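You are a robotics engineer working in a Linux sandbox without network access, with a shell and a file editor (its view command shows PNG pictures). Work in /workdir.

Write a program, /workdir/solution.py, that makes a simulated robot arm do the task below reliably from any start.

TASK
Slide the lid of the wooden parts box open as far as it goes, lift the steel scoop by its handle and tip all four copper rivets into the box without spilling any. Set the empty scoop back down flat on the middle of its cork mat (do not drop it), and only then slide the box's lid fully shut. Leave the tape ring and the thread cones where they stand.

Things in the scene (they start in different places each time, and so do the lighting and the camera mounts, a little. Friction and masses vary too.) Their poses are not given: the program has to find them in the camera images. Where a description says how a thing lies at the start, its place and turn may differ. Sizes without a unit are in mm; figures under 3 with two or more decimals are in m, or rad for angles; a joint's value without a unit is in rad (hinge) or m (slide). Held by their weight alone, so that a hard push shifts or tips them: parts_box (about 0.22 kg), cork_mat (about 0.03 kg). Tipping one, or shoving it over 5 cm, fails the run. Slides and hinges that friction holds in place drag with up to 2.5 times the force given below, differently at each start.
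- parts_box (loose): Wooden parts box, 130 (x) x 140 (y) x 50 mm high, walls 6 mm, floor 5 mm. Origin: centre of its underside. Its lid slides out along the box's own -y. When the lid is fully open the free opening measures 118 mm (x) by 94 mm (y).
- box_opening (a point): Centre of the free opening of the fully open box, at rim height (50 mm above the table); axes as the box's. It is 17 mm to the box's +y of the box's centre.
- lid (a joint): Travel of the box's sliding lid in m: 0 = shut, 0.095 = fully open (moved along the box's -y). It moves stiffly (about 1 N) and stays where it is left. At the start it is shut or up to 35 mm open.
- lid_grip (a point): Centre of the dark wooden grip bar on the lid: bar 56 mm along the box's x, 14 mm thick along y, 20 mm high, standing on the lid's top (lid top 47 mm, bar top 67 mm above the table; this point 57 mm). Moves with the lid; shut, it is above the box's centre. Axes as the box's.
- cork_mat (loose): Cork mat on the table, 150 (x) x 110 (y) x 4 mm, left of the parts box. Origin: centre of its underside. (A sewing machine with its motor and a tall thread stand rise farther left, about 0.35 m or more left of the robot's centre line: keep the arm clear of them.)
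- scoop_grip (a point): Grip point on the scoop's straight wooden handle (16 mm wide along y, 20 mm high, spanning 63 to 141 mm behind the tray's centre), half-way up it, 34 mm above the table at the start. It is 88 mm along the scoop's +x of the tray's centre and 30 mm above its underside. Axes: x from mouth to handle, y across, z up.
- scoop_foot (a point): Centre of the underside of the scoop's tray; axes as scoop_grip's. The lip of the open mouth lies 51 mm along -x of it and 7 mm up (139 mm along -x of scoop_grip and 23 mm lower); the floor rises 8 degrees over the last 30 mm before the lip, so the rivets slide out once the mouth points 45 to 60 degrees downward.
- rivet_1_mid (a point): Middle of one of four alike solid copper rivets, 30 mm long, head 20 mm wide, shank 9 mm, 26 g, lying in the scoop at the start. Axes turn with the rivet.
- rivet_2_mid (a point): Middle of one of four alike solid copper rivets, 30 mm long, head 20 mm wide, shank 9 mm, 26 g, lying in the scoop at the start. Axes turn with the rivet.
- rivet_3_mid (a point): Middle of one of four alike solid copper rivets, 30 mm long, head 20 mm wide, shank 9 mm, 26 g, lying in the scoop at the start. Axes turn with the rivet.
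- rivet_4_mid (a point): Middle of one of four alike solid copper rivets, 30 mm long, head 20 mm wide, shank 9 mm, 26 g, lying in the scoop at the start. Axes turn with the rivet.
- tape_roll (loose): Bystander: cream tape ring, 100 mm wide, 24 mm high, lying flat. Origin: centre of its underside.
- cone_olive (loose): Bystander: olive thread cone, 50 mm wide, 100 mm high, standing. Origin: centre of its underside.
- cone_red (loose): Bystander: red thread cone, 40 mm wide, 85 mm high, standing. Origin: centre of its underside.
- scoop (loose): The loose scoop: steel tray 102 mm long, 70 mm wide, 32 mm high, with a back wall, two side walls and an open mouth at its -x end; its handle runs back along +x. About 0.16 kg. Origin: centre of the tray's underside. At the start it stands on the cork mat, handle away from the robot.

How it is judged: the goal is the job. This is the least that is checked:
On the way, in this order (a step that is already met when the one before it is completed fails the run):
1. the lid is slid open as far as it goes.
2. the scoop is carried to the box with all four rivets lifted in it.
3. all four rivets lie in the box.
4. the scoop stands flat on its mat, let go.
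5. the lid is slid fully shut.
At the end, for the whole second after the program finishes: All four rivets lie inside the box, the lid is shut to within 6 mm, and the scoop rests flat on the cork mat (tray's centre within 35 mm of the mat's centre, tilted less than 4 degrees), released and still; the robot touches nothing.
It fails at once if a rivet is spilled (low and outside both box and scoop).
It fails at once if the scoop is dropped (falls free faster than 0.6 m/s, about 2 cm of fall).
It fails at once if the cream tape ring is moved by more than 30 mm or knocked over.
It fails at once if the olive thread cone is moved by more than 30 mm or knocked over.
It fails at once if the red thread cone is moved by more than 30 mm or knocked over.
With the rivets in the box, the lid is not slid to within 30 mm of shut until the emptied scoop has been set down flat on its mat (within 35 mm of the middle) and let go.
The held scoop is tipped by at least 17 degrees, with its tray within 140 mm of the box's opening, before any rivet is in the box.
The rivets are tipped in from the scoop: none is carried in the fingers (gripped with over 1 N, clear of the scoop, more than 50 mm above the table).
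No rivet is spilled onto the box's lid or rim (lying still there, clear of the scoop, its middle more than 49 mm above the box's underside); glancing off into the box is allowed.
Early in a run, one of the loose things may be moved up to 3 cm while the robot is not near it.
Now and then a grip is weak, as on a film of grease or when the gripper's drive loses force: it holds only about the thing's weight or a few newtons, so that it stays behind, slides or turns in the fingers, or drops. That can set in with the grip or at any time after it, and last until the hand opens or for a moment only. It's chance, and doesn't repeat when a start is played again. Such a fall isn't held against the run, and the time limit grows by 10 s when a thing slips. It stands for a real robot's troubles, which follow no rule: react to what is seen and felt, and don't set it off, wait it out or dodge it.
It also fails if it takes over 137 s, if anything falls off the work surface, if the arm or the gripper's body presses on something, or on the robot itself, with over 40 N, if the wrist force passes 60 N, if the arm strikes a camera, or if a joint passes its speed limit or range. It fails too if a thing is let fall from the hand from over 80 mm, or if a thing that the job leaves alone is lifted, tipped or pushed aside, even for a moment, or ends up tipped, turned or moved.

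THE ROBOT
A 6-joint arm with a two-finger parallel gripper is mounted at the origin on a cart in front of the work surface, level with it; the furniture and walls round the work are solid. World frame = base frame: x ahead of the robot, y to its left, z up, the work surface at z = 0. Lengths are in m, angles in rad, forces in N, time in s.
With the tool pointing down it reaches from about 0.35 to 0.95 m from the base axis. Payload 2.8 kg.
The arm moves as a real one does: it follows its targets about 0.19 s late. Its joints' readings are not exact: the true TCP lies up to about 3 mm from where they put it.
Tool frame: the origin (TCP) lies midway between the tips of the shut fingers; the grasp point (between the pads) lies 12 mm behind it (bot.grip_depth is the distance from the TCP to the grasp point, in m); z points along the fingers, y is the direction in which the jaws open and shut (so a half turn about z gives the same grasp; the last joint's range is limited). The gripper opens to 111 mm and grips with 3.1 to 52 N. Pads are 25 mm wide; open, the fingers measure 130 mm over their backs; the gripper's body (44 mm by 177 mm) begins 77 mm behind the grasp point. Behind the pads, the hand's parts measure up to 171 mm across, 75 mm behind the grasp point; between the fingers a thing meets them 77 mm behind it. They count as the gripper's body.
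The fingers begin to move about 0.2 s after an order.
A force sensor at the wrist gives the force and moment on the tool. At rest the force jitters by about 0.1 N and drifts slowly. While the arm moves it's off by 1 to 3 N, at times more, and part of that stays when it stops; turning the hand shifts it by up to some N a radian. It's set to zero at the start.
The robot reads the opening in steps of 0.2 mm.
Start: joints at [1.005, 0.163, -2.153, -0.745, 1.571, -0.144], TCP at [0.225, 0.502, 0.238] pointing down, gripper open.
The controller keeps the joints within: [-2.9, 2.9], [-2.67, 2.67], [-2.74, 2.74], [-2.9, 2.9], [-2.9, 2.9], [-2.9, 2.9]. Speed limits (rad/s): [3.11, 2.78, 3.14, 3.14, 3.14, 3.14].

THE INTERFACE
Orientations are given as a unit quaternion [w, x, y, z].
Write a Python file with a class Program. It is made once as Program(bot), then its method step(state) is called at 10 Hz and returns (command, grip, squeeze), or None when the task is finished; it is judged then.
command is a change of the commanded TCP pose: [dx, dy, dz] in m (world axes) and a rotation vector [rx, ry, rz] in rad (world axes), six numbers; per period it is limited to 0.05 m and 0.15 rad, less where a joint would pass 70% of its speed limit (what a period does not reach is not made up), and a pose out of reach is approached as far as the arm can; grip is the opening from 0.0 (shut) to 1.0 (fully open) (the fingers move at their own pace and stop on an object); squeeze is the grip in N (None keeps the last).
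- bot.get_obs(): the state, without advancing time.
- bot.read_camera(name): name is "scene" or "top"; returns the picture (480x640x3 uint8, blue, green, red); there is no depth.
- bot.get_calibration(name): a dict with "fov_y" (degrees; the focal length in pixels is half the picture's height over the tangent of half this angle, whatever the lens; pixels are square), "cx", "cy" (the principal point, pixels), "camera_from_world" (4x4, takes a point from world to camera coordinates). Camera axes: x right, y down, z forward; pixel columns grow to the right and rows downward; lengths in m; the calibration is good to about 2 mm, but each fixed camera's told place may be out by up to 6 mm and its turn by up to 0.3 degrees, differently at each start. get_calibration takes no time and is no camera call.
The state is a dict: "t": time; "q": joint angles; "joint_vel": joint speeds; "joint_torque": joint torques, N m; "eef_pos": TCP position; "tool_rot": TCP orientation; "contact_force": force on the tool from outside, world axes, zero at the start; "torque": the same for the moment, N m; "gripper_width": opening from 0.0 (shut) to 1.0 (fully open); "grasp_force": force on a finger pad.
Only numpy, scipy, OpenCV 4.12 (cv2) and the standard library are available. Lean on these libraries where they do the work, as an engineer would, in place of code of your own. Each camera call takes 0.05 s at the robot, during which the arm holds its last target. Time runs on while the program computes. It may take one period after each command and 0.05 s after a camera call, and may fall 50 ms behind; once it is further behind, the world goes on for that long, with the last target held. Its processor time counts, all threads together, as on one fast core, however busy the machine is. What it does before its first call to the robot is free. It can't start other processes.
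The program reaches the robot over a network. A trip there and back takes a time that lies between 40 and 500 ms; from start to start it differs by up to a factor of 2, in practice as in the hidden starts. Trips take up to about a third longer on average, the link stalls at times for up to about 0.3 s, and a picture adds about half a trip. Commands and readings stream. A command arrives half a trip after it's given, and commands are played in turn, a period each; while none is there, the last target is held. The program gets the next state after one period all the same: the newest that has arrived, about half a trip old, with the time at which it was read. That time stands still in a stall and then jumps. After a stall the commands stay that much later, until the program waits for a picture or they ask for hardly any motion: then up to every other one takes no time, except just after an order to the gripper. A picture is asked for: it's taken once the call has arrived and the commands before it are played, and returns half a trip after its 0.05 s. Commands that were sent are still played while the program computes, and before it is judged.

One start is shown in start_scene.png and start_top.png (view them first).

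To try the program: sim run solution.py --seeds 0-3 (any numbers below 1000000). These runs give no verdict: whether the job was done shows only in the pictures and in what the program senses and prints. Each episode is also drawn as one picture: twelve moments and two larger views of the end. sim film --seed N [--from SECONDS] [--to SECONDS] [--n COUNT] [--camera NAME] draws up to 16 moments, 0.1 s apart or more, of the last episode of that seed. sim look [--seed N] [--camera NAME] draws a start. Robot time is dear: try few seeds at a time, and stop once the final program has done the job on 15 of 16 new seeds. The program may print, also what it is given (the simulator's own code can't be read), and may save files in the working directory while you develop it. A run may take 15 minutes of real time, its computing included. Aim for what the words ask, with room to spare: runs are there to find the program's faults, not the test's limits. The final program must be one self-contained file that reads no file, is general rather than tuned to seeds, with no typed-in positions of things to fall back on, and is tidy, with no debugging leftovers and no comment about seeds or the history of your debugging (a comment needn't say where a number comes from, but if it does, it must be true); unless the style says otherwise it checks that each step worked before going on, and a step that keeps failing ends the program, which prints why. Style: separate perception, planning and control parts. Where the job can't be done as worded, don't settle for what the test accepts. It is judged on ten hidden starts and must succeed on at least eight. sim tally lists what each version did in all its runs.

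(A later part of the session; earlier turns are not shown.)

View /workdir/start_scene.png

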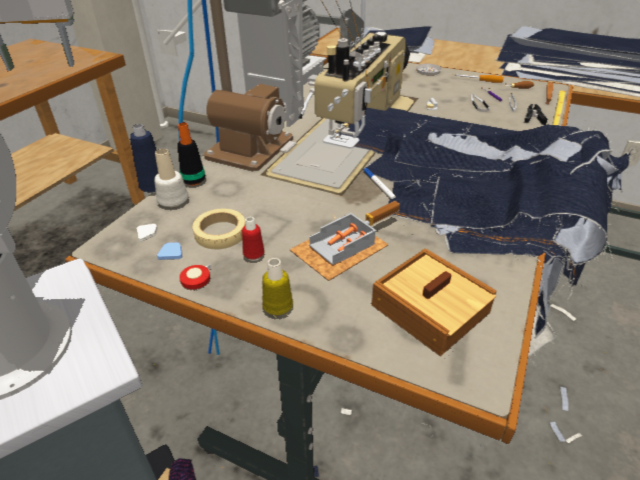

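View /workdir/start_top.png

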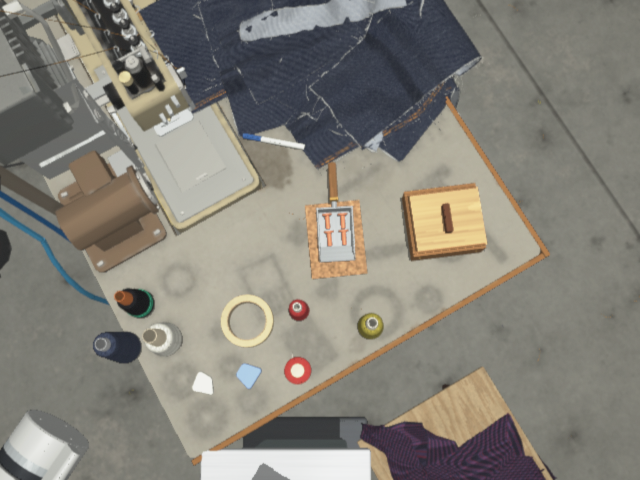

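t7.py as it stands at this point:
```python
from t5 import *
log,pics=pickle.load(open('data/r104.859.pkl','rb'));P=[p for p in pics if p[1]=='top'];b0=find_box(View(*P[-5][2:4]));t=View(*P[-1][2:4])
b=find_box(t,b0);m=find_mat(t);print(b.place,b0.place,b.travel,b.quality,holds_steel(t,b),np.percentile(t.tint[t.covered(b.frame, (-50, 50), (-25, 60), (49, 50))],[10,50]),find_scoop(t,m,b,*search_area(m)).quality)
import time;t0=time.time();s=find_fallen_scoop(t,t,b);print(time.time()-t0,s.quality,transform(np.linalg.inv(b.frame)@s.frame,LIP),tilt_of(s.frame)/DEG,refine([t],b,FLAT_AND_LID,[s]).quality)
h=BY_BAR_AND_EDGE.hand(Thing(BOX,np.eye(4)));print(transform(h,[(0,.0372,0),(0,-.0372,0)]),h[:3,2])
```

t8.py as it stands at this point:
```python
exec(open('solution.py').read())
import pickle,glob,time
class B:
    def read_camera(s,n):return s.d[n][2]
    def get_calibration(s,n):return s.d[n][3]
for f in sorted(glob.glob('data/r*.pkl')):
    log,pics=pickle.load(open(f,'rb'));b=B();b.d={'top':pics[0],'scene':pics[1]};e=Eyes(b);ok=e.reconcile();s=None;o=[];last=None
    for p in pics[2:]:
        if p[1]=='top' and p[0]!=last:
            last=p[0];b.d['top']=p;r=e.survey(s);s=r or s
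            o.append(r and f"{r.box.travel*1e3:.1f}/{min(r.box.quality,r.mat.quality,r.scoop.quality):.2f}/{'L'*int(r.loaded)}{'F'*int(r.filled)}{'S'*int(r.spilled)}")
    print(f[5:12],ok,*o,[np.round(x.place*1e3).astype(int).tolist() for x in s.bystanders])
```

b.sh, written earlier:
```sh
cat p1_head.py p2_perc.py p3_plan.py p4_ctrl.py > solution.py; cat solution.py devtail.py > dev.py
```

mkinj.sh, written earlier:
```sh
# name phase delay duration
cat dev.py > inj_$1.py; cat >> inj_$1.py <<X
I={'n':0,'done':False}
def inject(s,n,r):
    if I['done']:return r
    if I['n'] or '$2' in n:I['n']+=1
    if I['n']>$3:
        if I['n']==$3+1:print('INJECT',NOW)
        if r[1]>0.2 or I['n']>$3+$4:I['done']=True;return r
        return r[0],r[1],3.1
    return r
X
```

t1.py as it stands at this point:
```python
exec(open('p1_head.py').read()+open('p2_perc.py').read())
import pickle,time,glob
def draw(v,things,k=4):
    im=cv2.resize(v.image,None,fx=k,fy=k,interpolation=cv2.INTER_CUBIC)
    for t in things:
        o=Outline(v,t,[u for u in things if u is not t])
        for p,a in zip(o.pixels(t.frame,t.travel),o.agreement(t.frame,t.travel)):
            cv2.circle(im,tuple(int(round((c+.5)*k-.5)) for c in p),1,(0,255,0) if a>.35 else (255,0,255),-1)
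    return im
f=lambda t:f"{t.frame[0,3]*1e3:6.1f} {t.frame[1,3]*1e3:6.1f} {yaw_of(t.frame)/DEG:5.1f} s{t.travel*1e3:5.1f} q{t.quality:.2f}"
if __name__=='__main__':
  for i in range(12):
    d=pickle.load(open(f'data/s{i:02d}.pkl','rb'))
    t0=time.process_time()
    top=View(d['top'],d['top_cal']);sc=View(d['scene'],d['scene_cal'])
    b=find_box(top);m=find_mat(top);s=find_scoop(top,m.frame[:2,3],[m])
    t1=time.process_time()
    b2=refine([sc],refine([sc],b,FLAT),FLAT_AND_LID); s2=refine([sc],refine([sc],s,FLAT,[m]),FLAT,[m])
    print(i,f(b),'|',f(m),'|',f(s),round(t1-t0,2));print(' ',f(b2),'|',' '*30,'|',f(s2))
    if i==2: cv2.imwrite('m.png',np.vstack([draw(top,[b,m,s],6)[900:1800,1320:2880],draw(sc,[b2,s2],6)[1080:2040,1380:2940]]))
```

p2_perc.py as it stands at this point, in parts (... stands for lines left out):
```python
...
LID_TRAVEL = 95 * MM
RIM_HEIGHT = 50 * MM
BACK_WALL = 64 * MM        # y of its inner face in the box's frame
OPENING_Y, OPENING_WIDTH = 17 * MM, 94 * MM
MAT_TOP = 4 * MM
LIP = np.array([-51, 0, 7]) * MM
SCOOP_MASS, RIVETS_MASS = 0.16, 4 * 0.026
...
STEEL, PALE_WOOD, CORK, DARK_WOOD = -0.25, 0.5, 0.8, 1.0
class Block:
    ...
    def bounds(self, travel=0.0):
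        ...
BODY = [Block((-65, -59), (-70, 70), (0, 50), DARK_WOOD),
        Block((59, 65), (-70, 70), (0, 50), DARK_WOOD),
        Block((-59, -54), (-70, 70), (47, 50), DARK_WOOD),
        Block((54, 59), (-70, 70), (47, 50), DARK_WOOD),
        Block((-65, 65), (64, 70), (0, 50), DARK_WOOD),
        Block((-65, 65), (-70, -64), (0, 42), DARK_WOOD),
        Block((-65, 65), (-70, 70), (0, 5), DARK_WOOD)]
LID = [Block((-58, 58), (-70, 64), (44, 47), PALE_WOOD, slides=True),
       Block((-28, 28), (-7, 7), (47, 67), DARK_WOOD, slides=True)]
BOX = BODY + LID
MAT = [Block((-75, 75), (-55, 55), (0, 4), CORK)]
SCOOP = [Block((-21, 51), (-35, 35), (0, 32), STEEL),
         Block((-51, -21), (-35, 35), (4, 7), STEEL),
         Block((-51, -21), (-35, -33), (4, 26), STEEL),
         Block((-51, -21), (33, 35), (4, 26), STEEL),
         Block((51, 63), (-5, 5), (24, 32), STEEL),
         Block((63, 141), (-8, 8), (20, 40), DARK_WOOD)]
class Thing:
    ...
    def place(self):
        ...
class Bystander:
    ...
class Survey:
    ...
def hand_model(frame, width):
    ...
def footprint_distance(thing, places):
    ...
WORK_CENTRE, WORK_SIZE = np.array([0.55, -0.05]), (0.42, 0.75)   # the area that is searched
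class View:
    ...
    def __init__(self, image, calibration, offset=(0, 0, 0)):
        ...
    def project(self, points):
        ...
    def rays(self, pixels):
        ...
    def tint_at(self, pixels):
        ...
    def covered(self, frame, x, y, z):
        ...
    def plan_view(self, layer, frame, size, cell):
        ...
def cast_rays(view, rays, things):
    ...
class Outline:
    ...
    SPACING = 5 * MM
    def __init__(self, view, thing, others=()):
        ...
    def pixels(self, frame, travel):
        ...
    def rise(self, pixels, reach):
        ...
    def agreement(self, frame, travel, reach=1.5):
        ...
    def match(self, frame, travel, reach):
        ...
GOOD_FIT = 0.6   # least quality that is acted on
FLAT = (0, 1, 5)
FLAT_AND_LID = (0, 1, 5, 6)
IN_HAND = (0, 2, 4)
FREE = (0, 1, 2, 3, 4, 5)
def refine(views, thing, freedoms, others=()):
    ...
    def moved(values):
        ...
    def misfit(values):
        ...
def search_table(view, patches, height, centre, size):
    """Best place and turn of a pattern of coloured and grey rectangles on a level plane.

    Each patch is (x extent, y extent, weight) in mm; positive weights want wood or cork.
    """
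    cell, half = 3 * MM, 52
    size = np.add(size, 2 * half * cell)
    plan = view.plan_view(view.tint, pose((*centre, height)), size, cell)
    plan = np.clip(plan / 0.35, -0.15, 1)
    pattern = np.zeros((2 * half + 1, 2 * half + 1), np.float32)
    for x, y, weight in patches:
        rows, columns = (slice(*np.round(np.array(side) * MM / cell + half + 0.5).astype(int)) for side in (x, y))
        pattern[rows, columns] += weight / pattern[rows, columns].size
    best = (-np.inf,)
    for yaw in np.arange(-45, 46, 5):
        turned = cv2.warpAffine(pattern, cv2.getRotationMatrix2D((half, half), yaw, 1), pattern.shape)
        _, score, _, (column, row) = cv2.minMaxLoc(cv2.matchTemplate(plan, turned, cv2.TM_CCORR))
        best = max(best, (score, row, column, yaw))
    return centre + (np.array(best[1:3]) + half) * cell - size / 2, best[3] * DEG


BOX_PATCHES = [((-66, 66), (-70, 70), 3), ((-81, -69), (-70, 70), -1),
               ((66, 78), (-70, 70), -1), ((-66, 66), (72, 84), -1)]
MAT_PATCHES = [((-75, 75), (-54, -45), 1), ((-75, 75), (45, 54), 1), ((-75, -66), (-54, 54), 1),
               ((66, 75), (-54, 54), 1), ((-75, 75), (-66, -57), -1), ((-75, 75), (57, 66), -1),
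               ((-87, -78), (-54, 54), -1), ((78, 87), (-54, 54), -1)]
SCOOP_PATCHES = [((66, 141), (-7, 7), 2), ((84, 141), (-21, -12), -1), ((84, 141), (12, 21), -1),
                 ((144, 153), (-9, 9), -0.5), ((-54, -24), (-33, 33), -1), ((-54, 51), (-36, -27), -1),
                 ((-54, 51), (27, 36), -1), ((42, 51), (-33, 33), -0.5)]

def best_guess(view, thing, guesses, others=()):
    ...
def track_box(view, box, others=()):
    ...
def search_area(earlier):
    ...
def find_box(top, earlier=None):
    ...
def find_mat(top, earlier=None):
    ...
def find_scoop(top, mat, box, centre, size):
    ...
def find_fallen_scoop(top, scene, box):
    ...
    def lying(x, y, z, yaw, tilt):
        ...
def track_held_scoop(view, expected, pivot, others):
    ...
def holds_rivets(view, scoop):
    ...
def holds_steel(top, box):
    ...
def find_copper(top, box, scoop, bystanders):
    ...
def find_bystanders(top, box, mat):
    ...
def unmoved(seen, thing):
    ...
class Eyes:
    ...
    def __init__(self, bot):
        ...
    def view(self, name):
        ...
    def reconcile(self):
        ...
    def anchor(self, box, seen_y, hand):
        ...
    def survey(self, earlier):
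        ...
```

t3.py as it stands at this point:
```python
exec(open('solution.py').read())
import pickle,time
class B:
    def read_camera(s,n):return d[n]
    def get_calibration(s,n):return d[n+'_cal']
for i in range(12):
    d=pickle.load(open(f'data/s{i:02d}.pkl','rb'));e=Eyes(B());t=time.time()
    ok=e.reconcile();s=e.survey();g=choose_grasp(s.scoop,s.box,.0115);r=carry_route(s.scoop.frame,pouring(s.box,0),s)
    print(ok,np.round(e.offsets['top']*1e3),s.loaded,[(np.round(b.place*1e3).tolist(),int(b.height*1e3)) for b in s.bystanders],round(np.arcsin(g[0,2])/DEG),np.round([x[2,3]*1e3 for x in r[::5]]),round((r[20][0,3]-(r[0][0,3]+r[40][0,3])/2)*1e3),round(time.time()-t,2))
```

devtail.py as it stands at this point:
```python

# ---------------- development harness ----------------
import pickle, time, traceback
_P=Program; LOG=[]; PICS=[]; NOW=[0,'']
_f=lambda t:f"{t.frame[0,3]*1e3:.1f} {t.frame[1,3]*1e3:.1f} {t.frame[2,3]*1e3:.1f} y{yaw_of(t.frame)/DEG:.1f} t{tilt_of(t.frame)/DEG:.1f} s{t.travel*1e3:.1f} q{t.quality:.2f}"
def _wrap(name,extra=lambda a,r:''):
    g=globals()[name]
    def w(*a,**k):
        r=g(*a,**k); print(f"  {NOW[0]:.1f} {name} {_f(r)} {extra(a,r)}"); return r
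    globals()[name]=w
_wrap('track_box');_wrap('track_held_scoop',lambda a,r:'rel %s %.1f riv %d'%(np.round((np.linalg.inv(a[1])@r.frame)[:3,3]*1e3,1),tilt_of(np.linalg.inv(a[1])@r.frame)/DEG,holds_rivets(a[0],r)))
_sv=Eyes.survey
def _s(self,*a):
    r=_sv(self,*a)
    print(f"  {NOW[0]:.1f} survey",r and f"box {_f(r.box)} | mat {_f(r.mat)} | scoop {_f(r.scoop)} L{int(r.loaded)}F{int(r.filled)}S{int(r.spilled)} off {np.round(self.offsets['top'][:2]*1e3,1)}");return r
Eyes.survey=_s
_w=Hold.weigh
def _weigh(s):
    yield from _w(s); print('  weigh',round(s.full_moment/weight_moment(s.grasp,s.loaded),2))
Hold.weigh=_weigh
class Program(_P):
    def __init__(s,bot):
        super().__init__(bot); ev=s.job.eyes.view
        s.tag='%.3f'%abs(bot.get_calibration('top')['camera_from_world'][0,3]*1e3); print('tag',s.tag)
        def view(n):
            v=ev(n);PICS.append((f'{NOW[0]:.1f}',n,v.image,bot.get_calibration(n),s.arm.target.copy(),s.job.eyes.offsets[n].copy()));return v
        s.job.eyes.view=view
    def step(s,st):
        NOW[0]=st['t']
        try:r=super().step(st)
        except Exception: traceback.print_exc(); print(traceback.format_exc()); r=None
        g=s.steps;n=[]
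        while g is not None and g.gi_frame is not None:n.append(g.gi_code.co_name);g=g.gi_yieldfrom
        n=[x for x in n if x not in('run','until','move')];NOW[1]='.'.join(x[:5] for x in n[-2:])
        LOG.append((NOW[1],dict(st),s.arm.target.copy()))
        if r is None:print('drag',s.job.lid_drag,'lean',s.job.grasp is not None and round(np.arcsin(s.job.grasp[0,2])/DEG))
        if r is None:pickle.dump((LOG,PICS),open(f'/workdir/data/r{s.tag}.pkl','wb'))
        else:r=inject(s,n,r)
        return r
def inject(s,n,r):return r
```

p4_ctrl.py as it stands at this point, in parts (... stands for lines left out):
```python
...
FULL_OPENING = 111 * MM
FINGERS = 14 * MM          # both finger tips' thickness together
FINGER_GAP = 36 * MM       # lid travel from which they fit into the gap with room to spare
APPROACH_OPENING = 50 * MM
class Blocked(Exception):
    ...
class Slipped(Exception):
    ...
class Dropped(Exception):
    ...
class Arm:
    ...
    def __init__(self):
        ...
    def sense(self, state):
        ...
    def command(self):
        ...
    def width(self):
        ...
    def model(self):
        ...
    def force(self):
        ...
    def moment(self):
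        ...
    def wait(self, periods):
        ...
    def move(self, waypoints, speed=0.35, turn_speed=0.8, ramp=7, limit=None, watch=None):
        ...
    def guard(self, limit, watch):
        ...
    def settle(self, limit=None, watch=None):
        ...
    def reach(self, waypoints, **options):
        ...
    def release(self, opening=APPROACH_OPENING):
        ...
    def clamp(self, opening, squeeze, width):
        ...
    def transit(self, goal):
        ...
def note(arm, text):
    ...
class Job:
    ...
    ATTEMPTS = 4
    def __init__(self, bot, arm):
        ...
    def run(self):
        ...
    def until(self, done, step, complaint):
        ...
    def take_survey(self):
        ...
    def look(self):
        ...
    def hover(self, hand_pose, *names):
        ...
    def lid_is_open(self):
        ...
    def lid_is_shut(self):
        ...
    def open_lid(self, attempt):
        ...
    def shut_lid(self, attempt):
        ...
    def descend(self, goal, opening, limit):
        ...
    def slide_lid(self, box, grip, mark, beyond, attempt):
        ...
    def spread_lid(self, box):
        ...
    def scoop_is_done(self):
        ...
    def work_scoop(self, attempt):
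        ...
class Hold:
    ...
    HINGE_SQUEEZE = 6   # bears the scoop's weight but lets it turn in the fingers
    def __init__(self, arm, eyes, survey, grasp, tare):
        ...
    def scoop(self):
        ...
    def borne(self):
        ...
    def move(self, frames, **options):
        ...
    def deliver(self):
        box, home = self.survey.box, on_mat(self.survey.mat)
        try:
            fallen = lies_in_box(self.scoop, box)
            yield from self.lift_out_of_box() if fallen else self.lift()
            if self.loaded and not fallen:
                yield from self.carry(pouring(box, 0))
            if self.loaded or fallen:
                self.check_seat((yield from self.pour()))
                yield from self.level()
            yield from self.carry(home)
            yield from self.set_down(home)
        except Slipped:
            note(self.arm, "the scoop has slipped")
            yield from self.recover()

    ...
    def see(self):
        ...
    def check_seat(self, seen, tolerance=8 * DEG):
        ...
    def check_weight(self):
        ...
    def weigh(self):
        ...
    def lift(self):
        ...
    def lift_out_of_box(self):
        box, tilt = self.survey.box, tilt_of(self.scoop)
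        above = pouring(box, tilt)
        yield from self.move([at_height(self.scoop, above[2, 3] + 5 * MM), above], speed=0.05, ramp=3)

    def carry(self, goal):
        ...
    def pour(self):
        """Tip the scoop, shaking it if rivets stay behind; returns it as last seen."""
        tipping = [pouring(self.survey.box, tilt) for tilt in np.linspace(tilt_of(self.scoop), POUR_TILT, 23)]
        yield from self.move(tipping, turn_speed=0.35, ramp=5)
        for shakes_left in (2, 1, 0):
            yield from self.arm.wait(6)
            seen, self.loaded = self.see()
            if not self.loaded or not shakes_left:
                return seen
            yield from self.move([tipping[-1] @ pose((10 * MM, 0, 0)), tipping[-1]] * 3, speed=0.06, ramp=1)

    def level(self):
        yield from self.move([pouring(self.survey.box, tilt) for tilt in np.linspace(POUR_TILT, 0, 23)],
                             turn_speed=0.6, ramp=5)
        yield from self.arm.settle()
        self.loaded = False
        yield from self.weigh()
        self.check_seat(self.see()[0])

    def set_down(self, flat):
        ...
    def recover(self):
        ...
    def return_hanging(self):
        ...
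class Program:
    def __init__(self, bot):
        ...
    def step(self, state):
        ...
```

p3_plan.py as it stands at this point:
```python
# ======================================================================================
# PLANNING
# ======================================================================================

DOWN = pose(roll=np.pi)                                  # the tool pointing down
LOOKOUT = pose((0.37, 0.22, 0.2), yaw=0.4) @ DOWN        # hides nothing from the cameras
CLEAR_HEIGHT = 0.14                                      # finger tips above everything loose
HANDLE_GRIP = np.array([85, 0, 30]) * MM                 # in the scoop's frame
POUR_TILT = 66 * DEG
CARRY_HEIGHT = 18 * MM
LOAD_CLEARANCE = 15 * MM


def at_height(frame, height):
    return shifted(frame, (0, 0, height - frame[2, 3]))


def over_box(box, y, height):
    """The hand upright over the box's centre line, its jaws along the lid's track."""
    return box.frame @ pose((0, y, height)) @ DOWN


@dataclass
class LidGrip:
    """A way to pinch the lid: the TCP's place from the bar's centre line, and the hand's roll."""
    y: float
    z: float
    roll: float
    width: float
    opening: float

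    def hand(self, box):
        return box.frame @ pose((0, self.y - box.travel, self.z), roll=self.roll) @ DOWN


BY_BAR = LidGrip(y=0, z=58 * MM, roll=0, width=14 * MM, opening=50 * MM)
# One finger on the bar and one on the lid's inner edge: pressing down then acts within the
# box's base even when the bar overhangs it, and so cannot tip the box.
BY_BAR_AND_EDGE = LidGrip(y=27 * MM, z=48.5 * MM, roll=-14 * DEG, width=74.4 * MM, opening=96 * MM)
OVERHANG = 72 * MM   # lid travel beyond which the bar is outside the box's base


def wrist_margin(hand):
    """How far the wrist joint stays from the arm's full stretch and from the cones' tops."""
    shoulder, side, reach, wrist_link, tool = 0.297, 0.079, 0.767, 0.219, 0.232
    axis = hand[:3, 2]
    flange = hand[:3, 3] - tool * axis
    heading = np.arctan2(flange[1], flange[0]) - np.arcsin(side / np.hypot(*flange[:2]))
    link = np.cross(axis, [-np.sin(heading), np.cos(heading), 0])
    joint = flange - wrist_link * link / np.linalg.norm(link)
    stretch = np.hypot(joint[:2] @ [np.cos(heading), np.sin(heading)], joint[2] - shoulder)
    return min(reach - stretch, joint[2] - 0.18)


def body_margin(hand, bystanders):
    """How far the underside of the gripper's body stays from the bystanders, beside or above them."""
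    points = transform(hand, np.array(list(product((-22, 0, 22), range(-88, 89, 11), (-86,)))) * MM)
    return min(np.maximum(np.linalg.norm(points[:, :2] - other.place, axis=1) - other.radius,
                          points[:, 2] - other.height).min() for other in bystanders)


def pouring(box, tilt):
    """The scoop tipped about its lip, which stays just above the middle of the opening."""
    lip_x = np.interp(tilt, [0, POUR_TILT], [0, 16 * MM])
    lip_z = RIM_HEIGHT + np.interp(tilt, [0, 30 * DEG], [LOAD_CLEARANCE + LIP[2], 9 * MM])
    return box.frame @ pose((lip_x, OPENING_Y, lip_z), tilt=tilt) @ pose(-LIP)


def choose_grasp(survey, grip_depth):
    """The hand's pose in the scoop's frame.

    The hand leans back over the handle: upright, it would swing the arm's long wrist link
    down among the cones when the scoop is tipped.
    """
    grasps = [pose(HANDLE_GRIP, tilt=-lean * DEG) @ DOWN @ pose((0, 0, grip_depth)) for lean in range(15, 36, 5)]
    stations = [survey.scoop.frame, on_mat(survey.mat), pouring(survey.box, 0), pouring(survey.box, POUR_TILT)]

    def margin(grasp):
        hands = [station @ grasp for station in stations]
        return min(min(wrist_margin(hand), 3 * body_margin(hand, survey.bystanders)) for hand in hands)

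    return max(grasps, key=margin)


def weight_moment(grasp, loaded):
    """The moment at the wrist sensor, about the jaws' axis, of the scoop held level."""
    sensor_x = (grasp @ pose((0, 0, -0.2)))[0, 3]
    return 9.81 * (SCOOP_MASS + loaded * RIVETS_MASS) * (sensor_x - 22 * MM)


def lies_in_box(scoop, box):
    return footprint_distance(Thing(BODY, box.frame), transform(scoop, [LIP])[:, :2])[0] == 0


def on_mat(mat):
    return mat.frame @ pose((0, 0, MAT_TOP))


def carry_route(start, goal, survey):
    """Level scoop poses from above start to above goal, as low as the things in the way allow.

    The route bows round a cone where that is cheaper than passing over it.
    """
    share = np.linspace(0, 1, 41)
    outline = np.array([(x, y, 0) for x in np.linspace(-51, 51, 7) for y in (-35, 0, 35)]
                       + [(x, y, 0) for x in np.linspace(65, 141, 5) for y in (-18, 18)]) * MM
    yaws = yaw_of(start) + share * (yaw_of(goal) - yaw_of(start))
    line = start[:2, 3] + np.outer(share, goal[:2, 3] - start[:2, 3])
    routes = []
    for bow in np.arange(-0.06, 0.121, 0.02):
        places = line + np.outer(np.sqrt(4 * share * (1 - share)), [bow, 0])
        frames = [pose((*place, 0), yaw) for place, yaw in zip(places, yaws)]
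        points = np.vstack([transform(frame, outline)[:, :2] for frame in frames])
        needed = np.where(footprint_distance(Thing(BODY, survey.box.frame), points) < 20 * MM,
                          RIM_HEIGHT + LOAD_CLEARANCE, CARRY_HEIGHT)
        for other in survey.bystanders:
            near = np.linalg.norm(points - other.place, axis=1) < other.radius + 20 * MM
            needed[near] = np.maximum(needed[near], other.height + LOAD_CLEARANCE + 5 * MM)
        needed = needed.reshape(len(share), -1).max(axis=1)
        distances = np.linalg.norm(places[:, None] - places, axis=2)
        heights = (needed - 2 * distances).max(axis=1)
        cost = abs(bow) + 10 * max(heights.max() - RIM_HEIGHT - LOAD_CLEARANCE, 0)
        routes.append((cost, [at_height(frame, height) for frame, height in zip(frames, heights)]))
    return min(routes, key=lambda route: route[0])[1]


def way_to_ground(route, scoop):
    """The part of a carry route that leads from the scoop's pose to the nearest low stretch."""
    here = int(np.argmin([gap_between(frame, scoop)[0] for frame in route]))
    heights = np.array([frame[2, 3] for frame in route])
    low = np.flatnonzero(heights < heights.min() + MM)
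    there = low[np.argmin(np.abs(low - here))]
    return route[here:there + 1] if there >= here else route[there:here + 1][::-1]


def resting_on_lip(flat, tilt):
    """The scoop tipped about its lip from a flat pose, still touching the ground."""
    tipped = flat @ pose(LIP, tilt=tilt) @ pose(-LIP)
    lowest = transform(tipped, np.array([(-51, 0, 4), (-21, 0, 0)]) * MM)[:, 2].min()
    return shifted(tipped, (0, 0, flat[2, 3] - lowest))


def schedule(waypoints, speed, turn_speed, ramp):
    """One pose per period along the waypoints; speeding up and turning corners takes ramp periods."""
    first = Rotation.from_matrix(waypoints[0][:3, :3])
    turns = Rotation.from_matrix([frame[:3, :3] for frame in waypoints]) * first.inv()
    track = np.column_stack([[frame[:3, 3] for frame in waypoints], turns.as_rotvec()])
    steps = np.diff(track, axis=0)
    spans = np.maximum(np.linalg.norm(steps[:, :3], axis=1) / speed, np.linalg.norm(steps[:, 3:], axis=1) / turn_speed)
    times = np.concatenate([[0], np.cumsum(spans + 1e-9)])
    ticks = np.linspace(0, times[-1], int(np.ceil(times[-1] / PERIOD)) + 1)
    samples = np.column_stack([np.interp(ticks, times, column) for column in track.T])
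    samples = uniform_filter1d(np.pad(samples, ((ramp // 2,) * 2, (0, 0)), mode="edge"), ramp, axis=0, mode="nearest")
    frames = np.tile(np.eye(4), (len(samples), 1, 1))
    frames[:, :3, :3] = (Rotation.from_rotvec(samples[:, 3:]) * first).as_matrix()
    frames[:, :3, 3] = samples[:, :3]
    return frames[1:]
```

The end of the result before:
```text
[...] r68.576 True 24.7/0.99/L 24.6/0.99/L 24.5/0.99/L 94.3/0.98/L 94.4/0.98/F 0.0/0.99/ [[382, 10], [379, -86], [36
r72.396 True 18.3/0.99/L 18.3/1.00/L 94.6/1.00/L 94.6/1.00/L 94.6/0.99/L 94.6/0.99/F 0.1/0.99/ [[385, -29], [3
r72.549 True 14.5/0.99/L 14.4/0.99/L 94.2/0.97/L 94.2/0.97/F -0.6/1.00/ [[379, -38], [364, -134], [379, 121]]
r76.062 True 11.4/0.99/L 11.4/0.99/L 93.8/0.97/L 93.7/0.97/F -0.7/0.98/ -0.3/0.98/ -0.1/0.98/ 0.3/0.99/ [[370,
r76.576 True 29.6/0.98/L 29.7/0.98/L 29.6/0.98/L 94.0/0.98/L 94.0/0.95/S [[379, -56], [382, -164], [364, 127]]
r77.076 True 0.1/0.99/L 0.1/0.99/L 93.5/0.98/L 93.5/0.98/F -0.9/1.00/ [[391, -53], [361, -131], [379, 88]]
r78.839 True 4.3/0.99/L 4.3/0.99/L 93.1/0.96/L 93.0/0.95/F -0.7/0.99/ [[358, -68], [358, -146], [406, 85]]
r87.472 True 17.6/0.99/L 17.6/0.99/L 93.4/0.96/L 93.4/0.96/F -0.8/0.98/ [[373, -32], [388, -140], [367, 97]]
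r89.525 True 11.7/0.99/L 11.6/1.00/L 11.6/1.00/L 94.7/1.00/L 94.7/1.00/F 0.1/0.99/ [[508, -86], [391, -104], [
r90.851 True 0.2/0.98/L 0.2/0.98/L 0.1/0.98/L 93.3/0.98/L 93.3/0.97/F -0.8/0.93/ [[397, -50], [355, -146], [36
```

```bash
cd /workdir; python3 - <<'E'
s=open('p2_perc.py').read()
i=s.index("BOX_PATCHES = ");j=s.index("MAT_PATCHES = ")
s=s[:i]+'''BOX_PATCHES = [((-66, 66), (-69, 69), 1), ((-66, -57), (-69, 69), 1), ((57, 66), (-69, 69), 1),
               ((-66, 66), (63, 69), 1), ((-90, -78), (-69, 69), -1), ((66, 78), (-69, 69), -1),
               ((-66, 66), (72, 84), -1)]
'''+s[j:]
open('p2_perc.py','w').write(s)
E
sh b.sh; python3 t7.py | head -2; python3 t8.py | cut -c1-80; sed -i 's/s=e.survey();g=choose_grasp(s.scoop,s.box,/s=e.survey(None);g=choose_grasp(s,/' t3.py; python3 t3.py | cut -c1-150; sed -i "s/print('drag',s.job.lid_drag,'lean'/print('lean'/" devtail.py; sh b.sh
```

```text
[ 0.60324491 -0.30183005] [ 0.6078839  -0.30226645] 0.0942325339482335 0.9114754098360656 True [-0.15435028 -0.14339256] 0.2923076923076923
0.6968047618865967 0.92 [-0.0609082   0.02699688  0.06638958] -4.365520512207992 0.933993399339934
r104.85 True 28.8/0.98/L 28.8/0.98/L 28.9/0.98/L 94.1/0.97/L 94.2/0.60/ [[397, 1
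r106.04 True 32.7/0.99/L 32.7/0.99/L 32.7/0.99/L 93.8/0.99/L 93.8/0.99/F -0.5/1.
r45.477 True 12.2/1.00/L 12.5/0.99/L 94.2/0.99/L 94.2/0.99/F -0.4/0.99/ [[523, 1
r48.155 True 28.3/0.99/L 28.3/0.94/L 94.1/0.93/L 94.1/0.93/F 88.7/0.95/F -0.4/0.
r53.797 True 29.6/0.98/L 29.6/0.98/L 29.9/0.98/L 94.1/0.98/L 94.1/0.99/F 5.8/0.9
r67.862 True 26.4/0.98/L 26.2/0.99/L 95.3/0.99/L 95.3/0.99/F 5.5/0.99/ 0.1/0.99/
r68.576 True 24.7/0.99/L 24.6/0.99/L 24.5/0.99/L 94.3/0.98/L 94.4/0.98/F 0.0/0.9
r72.396 True 18.3/0.99/L 18.3/1.00/L 94.6/1.00/L 94.6/1.00/L 94.6/0.99/L 94.6/0.
r72.549 True 14.5/0.99/L 14.4/0.99/L 94.2/0.97/L 94.2/0.97/F -0.6/1.00/ [[379, -
r76.062 True 11.4/0.99/L 11.4/0.99/L 93.8/0.97/L 93.7/0.97/F -0.7/0.98/ -0.3/0.9
r76.576 True 29.6/0.98/L 29.7/0.98/L 29.6/0.98/L 94.0/0.98/L 94.0/0.95/S [[379, 
r77.076 True 0.1/0.99/L 0.1/0.99/L 93.5/0.98/L 93.5/0.98/F -0.9/1.00/ [[391, -53
r78.839 True 4.3/0.99/L 4.3/0.99/L 93.1/0.96/L 93.0/0.95/F -0.7/0.99/ [[358, -68
r87.472 True 17.6/0.99/L 17.6/0.99/L 93.4/0.96/L 93.4/0.96/F -0.8/0.98/ [[373, -
r89.525 True 11.7/0.99/L 11.6/1.00/L 11.6/1.00/L 94.7/1.00/L 94.7/1.00/F 0.1/0.9
r90.851 True 0.2/0.98/L 0.2/0.98/L 0.1/0.98/L 93.3/0.98/L 93.3/0.97/F -0.8/0.93/
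True [-1.  1.  0.] True [([379.0, -38.0], 85), ([364.0, -134.0], 100), ([379.0, 121.0], 24)] -35 [18. 18. 18. 18. 65. 65. 65. 65. 65.] 0 0.45
True [ 3. -3.  0.] True [([358.0, -68.0], 85), ([358.0, -146.0], 100), ([406.0, 85.0], 24)] -35 [18. 18. 21. 65. 65. 65. 65. 65. 65.] 0 0.46
True [-4.  1.  0.] True [([367.0, -29.0], 85), ([388.0, -152.0], 100), ([502.0, 163.0], 24)] -35 [18. 18. 18. 28. 65. 65. 65. 65. 65.] 0 0.44
True [2. 1. 0.] True [([379.0, -56.0], 85), ([382.0, -164.0], 100), ([364.0, 127.0], 24)] -35 [18. 18. 18. 28. 65. 65. 65. 65. 65.] 0 0.44
True [2. 1. 0.] True [([370.0, -38.0], 85), ([370.0, -113.0], 100), ([361.0, 121.0], 24)] -35 [18. 18. 18. 18. 65. 65. 65. 65. 65.] 0 0.44
True [-1.  4.  0.] True [([391.0, -53.0], 85), ([361.0, -131.0], 100), ([379.0, 88.0], 24)] -30 [18. 18. 18. 18. 41. 65. 65. 65. 65.] 0 0.45
True [-3.  0.  0.] True [([391.0, -20.0], 85), ([370.0, -149.0], 100), ([367.0, 118.0], 24)] -30 [18. 18. 18. 18. 65. 65. 65. 65. 65.] 0 0.43
True [3. 2. 0.] True [([400.0, -14.0], 85), ([367.0, -101.0], 100), ([376.0, 97.0], 24)] -35 [18. 18. 18. 18. 65. 65. 65. 65. 65.] 0 0.43
True [2. 4. 0.] True [([397.0, 10.0], 85), ([400.0, -128.0], 100), ([379.0, 127.0], 24)] -30 [18. 18. 18. 18. 20. 65. 65. 65. 65.] 0 0.44
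True [-4.  2.  0.] True [([385.0, -29.0], 85), ([358.0, -146.0], 100), ([388.0, 130.0], 24)] -35 [18. 18. 18. 32. 65. 65. 65. 65. 65.] 0 0.43
True [ 1. -1.  0.] True [([385.0, -26.0], 85), ([358.0, -161.0], 100), ([355.0, 115.0], 24)] -30 [18. 18. 18. 18. 24. 65. 65. 65. 65.] 0 0.45
True [2. 2. 0.] True [([508.0, -86.0], 85), ([391.0, -104.0], 100), ([373.0, 109.0], 24)] -35 [18. 18. 18. 18. 26. 65. 65. 65. 65.] 80 0.45
```

```bash
cd /workdir; python3 - <<'E'
def rep(s,a,b):
    assert a in s,a
    return s.replace(a,b)
s=open('p4_ctrl.py').read()
s=rep(s,'''            if self.loaded or fallen:
                self.check_seat((yield from self.pour()))
                yield from self.level()
''','''            if self.loaded:
                self.check_seat((yield from self.pour()))
            if self.survey.loaded or fallen:
                yield from self.level()
''')
s=rep(s,'''        yield from self.move([pouring(self.survey.box, tilt) for tilt in np.linspace(POUR_TILT, 0, 23)],
                             turn_speed=0.6, ramp=5)
''','''        yield from self.move(tipping(self.survey.box, self.scoop, 0), turn_speed=0.6, ramp=5)
''')
i=s.index("        tipping = [");j=s.index("        for shakes_left")
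s=s[:i]+'''        yield from self.move(tipping(self.survey.box, self.scoop, POUR_TILT), turn_speed=0.35, ramp=5)
'''+s[j:]
s=rep(s,"[tipping[-1] @ pose((10 * MM, 0, 0)), tipping[-1]]","[self.scoop @ pose((10 * MM, 0, 0)), self.scoop]")
s=rep(s,"box, tilt = self.survey.box, tilt_of(self.scoop)\n        above = pouring(box, tilt)\n        yield from self.move([at_height(self.scoop, above[2, 3] + 5 * MM), above], speed=0.05, ramp=3)","above = pouring(self.survey.box, max(tilt_of(self.scoop), 0))\n        raised = at_height(self.scoop, above[2, 3] + 10 * MM)\n        yield from self.move([raised, above], speed=0.05, ramp=3)")
open('p4_ctrl.py','w').write(s)
s=open('p3_plan.py').read()
s=rep(s,"def choose_grasp(",'''def tipping(box, scoop, tilt):
    """Scoop poses over the box from the present tilt to another."""
    return [pouring(box, angle) for angle in np.linspace(tilt_of(scoop), tilt, 23)]


def choose_grasp(''')
open('p3_plan.py','w').write(s)
E
sh b.sh; sh mkinj.sh e pour 25 5; sed -i 's/return r\[0\],r\[1\],3.1/return r[0],0.17,r[2]/' inj_e.py
(sim run dev.py --seeds 100,102; sim run inj_e.py --seeds 6) > o.txt;  grep -vE "printed|drawn" o.txt | cut -c1-175
```

```text
seed 100: ran (83.66 s, 1.7 s of it while the program computed)
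  peaks (forces smoothed over 0.04 s; joint_speed as a share of its limit): {'wrist_N': 24.42, 'joint_speed': 0.35}
    tag 53.797
      0.0 track_box 583.6 -257.2 0.0 y-5.9 t0.0 s30.6 q0.96 
      3.1 survey box 579.1 -262.0 0.0 y-5.4 t0.0 s29.6 q1.00 | mat 527.6 -11.5 0.0 y8.5 t0.0 s0.0 q0.99 | scoop 520.3 -14.3 4.0 y7.8 t0.0 s0.0 q0.98 L1F0S0 off [4.5 4.8]
      6.1 s: something seems to have been moved
      8.9 survey box 589.5 -243.0 0.0 y-5.4 t0.0 s29.9 q1.00 | mat 527.6 -11.5 0.0 y8.5 t0.0 s0.0 q0.99 | scoop 520.3 -14.3 4.0 y7.8 t0.0 s0.0 q0.98 L1F0S0 off [4.5 4.8]
      15.3 track_box 589.5 -244.2 0.0 y-5.7 t0.0 s30.6 q0.89 
      17.4 track_box 589.2 -242.2 0.0 y-5.7 t0.0 s45.5 q0.93 
      27.5 survey box 588.4 -241.2 0.0 y-5.6 t0.0 s94.2 q1.00 | mat 527.9 -9.1 0.0 y8.5 t0.0 s0.0 q0.99 | scoop 520.6 -11.9 4.0 y7.8 t0.0 s0.0 q0.98 L1F0S0 off [4.7 7.2]
      27.5 survey box 588.4 -241.8 0.0 y-5.6 t0.0 s94.1 q1.00 | mat 527.8 -9.7 0.0 y8.5 t0.0 s0.0 q0.99 | scoop 520.5 -12.5 4.0 y7.8 t0.0 s0.0 q0.98 L1F0S0 off [4.7 6.6]
      weigh 1.17
      35.5 track_held_scoop 520.5 -12.5 18.8 y7.8 t1.3 s0.0 q0.96 rel [0.  0.  0.8] 1.3 riv 1
      43.5 track_held_scoop 639.9 -229.8 102.4 y-5.6 t66.2 s0.0 q0.96 rel [ 2.5  0.  -6.5] 0.2 riv 0
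      weigh 1.16
      47.5 track_held_scoop 642.5 -230.0 64.3 y-5.6 t2.7 s0.0 q0.98 rel [ 1.7 -0.  -0.7] 2.7 riv 0
      56.1 survey box 588.3 -241.8 0.0 y-5.6 t0.0 s94.1 q1.00 | mat 527.8 -9.7 0.0 y8.5 t0.0 s0.0 q1.00 | scoop 528.5 -9.9 4.0 y8.8 t0.0 s0.0 q0.99 L0F1S0 off [4.7 6.6]
      62.9 track_box 588.6 -242.0 0.0 y-6.0 t0.0 s94.7 q0.91 
      65.5 track_box 591.8 -237.6 0.0 y-6.1 t0.0 s69.9 q0.88 
      70.5 track_box 591.7 -237.4 0.0 y-6.2 t0.0 s69.6 q0.93 
      73.1 track_box 592.0 -237.5 0.0 y-6.5 t0.0 s44.1 q0.88 
      75.7 track_box 592.0 -236.8 0.0 y-6.2 t0.0 s13.9 q0.90 
      77.8 track_box 592.7 -232.5 0.0 y-6.3 t0.0 s0.9 q0.90 
      81.4 survey box 592.3 -232.7 0.0 y-6.2 t0.0 s0.1 q0.99 | mat 527.9 -8.7 0.0 y8.5 t0.0 s0.0 q1.00 | scoop 528.6 -8.9 4.0 y8.8 t0.0 s0.0 q0.99 L0F0S0 off [4.8 7.6]
     81.4 s: done
    lean -30
seed 102: ran (122.74 s, 2.33 s of it while the program computed)
  peaks (forces smoothed over 0.04 s; joint_speed as a share of its limit): {'wrist_N': 21.78, 'joint_speed': 0.35}
    tag 48.155
      0.0 track_box 485.9 -250.3 0.0 y13.9 t0.0 s28.8 q1.00 
      3.9 survey box 466.8 -251.9 0.0 y13.8 t0.0 s28.3 q0.94 | mat 514.9 20.4 0.0 y-4.2 t0.0 s0.0 q1.00 | scoop 515.9 28.0 4.0 y-5.0 t0.0 s0.0 q0.99 L1F0S0 off [-4.  -1.8]
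      11.2 track_box 466.7 -249.8 0.0 y13.9 t0.0 s28.7 q0.96 
      13.7 track_box 469.2 -261.8 0.0 y13.8 t0.0 s34.5 q0.93 
      15.9 track_box 469.3 -261.8 0.0 y13.8 t0.0 s47.4 q0.93 
      26.9 survey box 468.1 -261.5 0.0 y14.1 t0.0 s94.2 q0.94 | mat 515.1 19.3 0.0 y-4.2 t0.0 s0.0 q1.00 | scoop 516.1 27.0 4.0 y-5.0 t0.0 s0.0 q0.99 L1F0S0 off [-3.8 -2.8]
      26.9 survey box 468.2 -261.8 0.0 y14.1 t0.0 s94.2 q0.94 | mat 515.2 19.1 0.0 y-4.2 t0.0 s0.0 q1.00 | scoop 516.2 26.7 4.0 y-5.0 t0.0 s0.0 q0.99 L1F0S0 off [-3.7 -3.1]
      weigh 1.2
      36.8 track_held_scoop 514.5 26.8 21.0 y-5.0 t1.5 s0.0 q0.93 rel [-1.7  0.   3. ] 1.5 riv 1
      45.0 track_held_scoop 512.6 -233.1 100.0 y14.1 t66.2 s0.0 q0.98 rel [ 0.3  0.  -7.5] 0.2 riv 0
      weigh 1.22
      49.4 track_held_scoop 514.4 -232.7 64.3 y14.1 t2.3 s0.0 q0.96 rel [ 0.9 -0.  -0.7] 2.3 riv 0
      58.5 survey box 467.8 -261.9 0.0 y14.3 t0.0 s94.2 q0.94 | mat 515.2 19.1 0.0 y-4.2 t0.0 s0.0 q1.00 | scoop 515.5 23.0 4.0 y-3.9 t0.0 s0.0 q0.98 L0F1S0 off [-3.7 -3.1]
      66.1 track_box 467.9 -261.4 0.0 y13.9 t0.0 s95.2 q0.89 
      69.0 track_box 465.3 -246.3 0.0 y13.9 t0.0 s81.2 q0.90 
     69.0 s: the box has moved with its lid; drawing it back
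      73.9 survey box 465.7 -253.0 0.0 y14.4 t0.0 s80.0 q0.93 | mat 515.0 20.0 0.0 y-4.2 t0.0 s0.0 q1.00 | scoop 515.3 24.0 4.0 y-3.9 t0.0 s0.0 q0.99 L0F1S0 off [-3.9 -2.2]
     73.9 s: not yet: the lid does not shut
      81.5 track_box 465.8 -251.5 0.0 y14.2 t0.0 s80.9 q0.91 
      84.0 track_box 461.9 -230.7 0.0 y14.2 t0.0 s81.2 q0.95 
     84.0 s: the box has moved with its lid; drawing it back
      89.3 survey box 463.3 -247.8 0.0 y14.5 t0.0 s80.0 q0.93 | mat 515.0 19.9 0.0 y-4.2 t0.0 s0.0 q1.00 | scoop 515.3 23.9 4.0 y-3.9 t0.0 s0.0 q0.99 L0F1S0 off [-3.9 -2.3]
     89.3 s: not yet: the lid does not shut
      96.9 track_box 463.5 -246.5 0.0 y14.3 t0.0 s80.9 q0.92 
      99.5 track_box 459.6 -225.8 0.0 y14.2 t0.0 s81.1 q0.95 
     99.5 s: the box has moved with its lid; drawing it back
      104.7 survey box 460.5 -240.1 0.0 y14.7 t0.0 s80.0 q0.93 | mat 515.0 19.9 0.0 y-4.2 t0.0 s0.0 q1.00 | scoop 515.3 23.8 4.0 y-3.9 t0.0 s0.0 q0.99 L0F1S0 off [-3.9 -2.3]
    104.7 s: not yet: the lid does not shut
      112.3 track_box 460.7 -238.7 0.0 y14.5 t0.0 s81.1 q0.93 
      114.8 track_box 456.2 -217.3 0.0 y14.5 t0.0 s81.4 q0.91 
    114.8 s: the box has moved with its lid; drawing it back
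      120.1 survey box 458.7 -232.2 0.0 y15.2 t0.0 s80.0 q0.88 | mat 515.0 19.9 0.0 y-4.2 t0.0 s0.0 q1.00 | scoop 515.3 23.9 4.0 y-3.9 t0.0 s0.0 q0.98 L0F1S0 off [-3.9 -2.3]
    120.1 s: not yet: the lid does not shut
    120.1 s: stopped: the lid does not shut
    lean -35
2 run
seed 6: ran (110.05 s, 2.5 s of it while the program computed)
  peaks (forces smoothed over 0.04 s; joint_speed as a share of its limit): {'wrist_N': 26.25, 'joint_speed': 0.36}
    tag 104.859
      0.0 track_box 587.4 -298.0 0.0 y-8.6 t0.0 s30.5 q1.00 
      3.9 survey box 585.9 -301.6 0.0 y-8.7 t0.0 s28.8 q0.98 | mat 521.7 -15.7 0.0 y-7.2 t0.0 s0.0 q1.00 | scoop 514.8 -16.2 4.0 y-5.2 t0.0 s0.0 q0.98 L1F0S0 off [1.6 3.6]
      7.2 s: something seems to have been moved
      10.2 survey box 609.5 -304.1 0.0 y-8.7 t0.0 s28.9 q0.99 | mat 521.7 -15.7 0.0 y-7.2 t0.0 s0.0 q1.00 | scoop 514.8 -16.2 4.0 y-5.2 t0.0 s0.0 q0.98 L1F0S0 off [1.6 3.6]
      17.9 track_box 610.3 -299.4 0.0 y-8.4 t0.0 s30.3 q0.99 
      20.1 track_box 609.7 -302.9 0.0 y-8.6 t0.0 s45.5 q0.97 
      31.5 survey box 609.0 -301.7 0.0 y-8.5 t0.0 s94.1 q0.97 | mat 521.3 -18.6 0.0 y-7.2 t0.0 s0.0 q1.00 | scoop 514.4 -19.1 4.0 y-5.2 t0.0 s0.0 q0.98 L1F0S0 off [1.1 0.7]
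      31.5 survey box 608.9 -302.5 0.0 y-8.5 t0.0 s94.1 q0.97 | mat 521.2 -19.4 0.0 y-7.2 t0.0 s0.0 q1.00 | scoop 514.3 -19.9 4.0 y-5.2 t0.0 s0.0 q0.98 L1F0S0 off [ 1.  -0.1]
      weigh 1.08
      40.8 track_held_scoop 513.5 -19.9 18.2 y-5.2 t1.6 s0.0 q0.96 rel [-0.7  0.   0.2] 1.6 riv 1
    INJECT [47.9333, 'deliv.pour']
     49.8 s: the scoop has dropped out of the fingers
      53.1 survey box 609.5 -302.2 0.0 y-8.2 t0.0 s94.0 q0.94 | mat 521.1 -19.4 0.0 y-7.2 t0.0 s0.0 q1.00 | scoop 627.0 -286.2 28.6 y-13.9 t28.5 s0.0 q0.91 L0F1S0 off [ 1.  -0
     53.1 s: not yet: the scoop is not back on its mat, empty
      weigh 1.04
      66.2 track_held_scoop 663.2 -292.7 66.7 y-8.2 t4.2 s0.0 q0.92 rel [0.8 0.  1.7] 4.2 riv 0
      77.0 survey box 608.8 -301.9 0.0 y-7.7 t0.0 s94.1 q0.97 | mat 521.2 -19.4 0.0 y-7.2 t0.0 s0.0 q1.00 | scoop 518.8 -18.3 4.0 y-6.7 t0.0 s0.0 q0.98 L0F1S0 off [ 1.  -0.1]
      84.6 track_box 608.9 -301.6 0.0 y-7.7 t0.0 s95.6 q0.92 
      87.5 track_box 612.6 -294.2 0.0 y-7.8 t0.0 s73.2 q0.90 
      89.8 track_box 612.6 -294.0 0.0 y-7.7 t0.0 s58.8 q0.91 
      95.7 track_box 612.2 -293.7 0.0 y-7.8 t0.0 s58.3 q0.98 
      98.5 track_box 611.5 -294.1 0.0 y-7.8 t0.0 s33.9 q0.93 
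      101.3 track_box 611.4 -293.6 0.0 y-7.5 t0.0 s3.3 q0.93 
      103.4 track_box 612.5 -290.1 0.0 y-7.5 t0.0 s0.4 q0.92 
      107.5 survey box 612.3 -290.0 0.0 y-7.8 t0.0 s-0.3 q0.99 | mat 521.3 -18.3 0.0 y-7.2 t0.0 s0.0 q1.00 | scoop 518.9 -17.3 4.0 y-6.7 t0.0 s0.0 q0.99 L0F0S0 off [1.2 1. ]
    107.5 s: done
    lean -25
1 run
```

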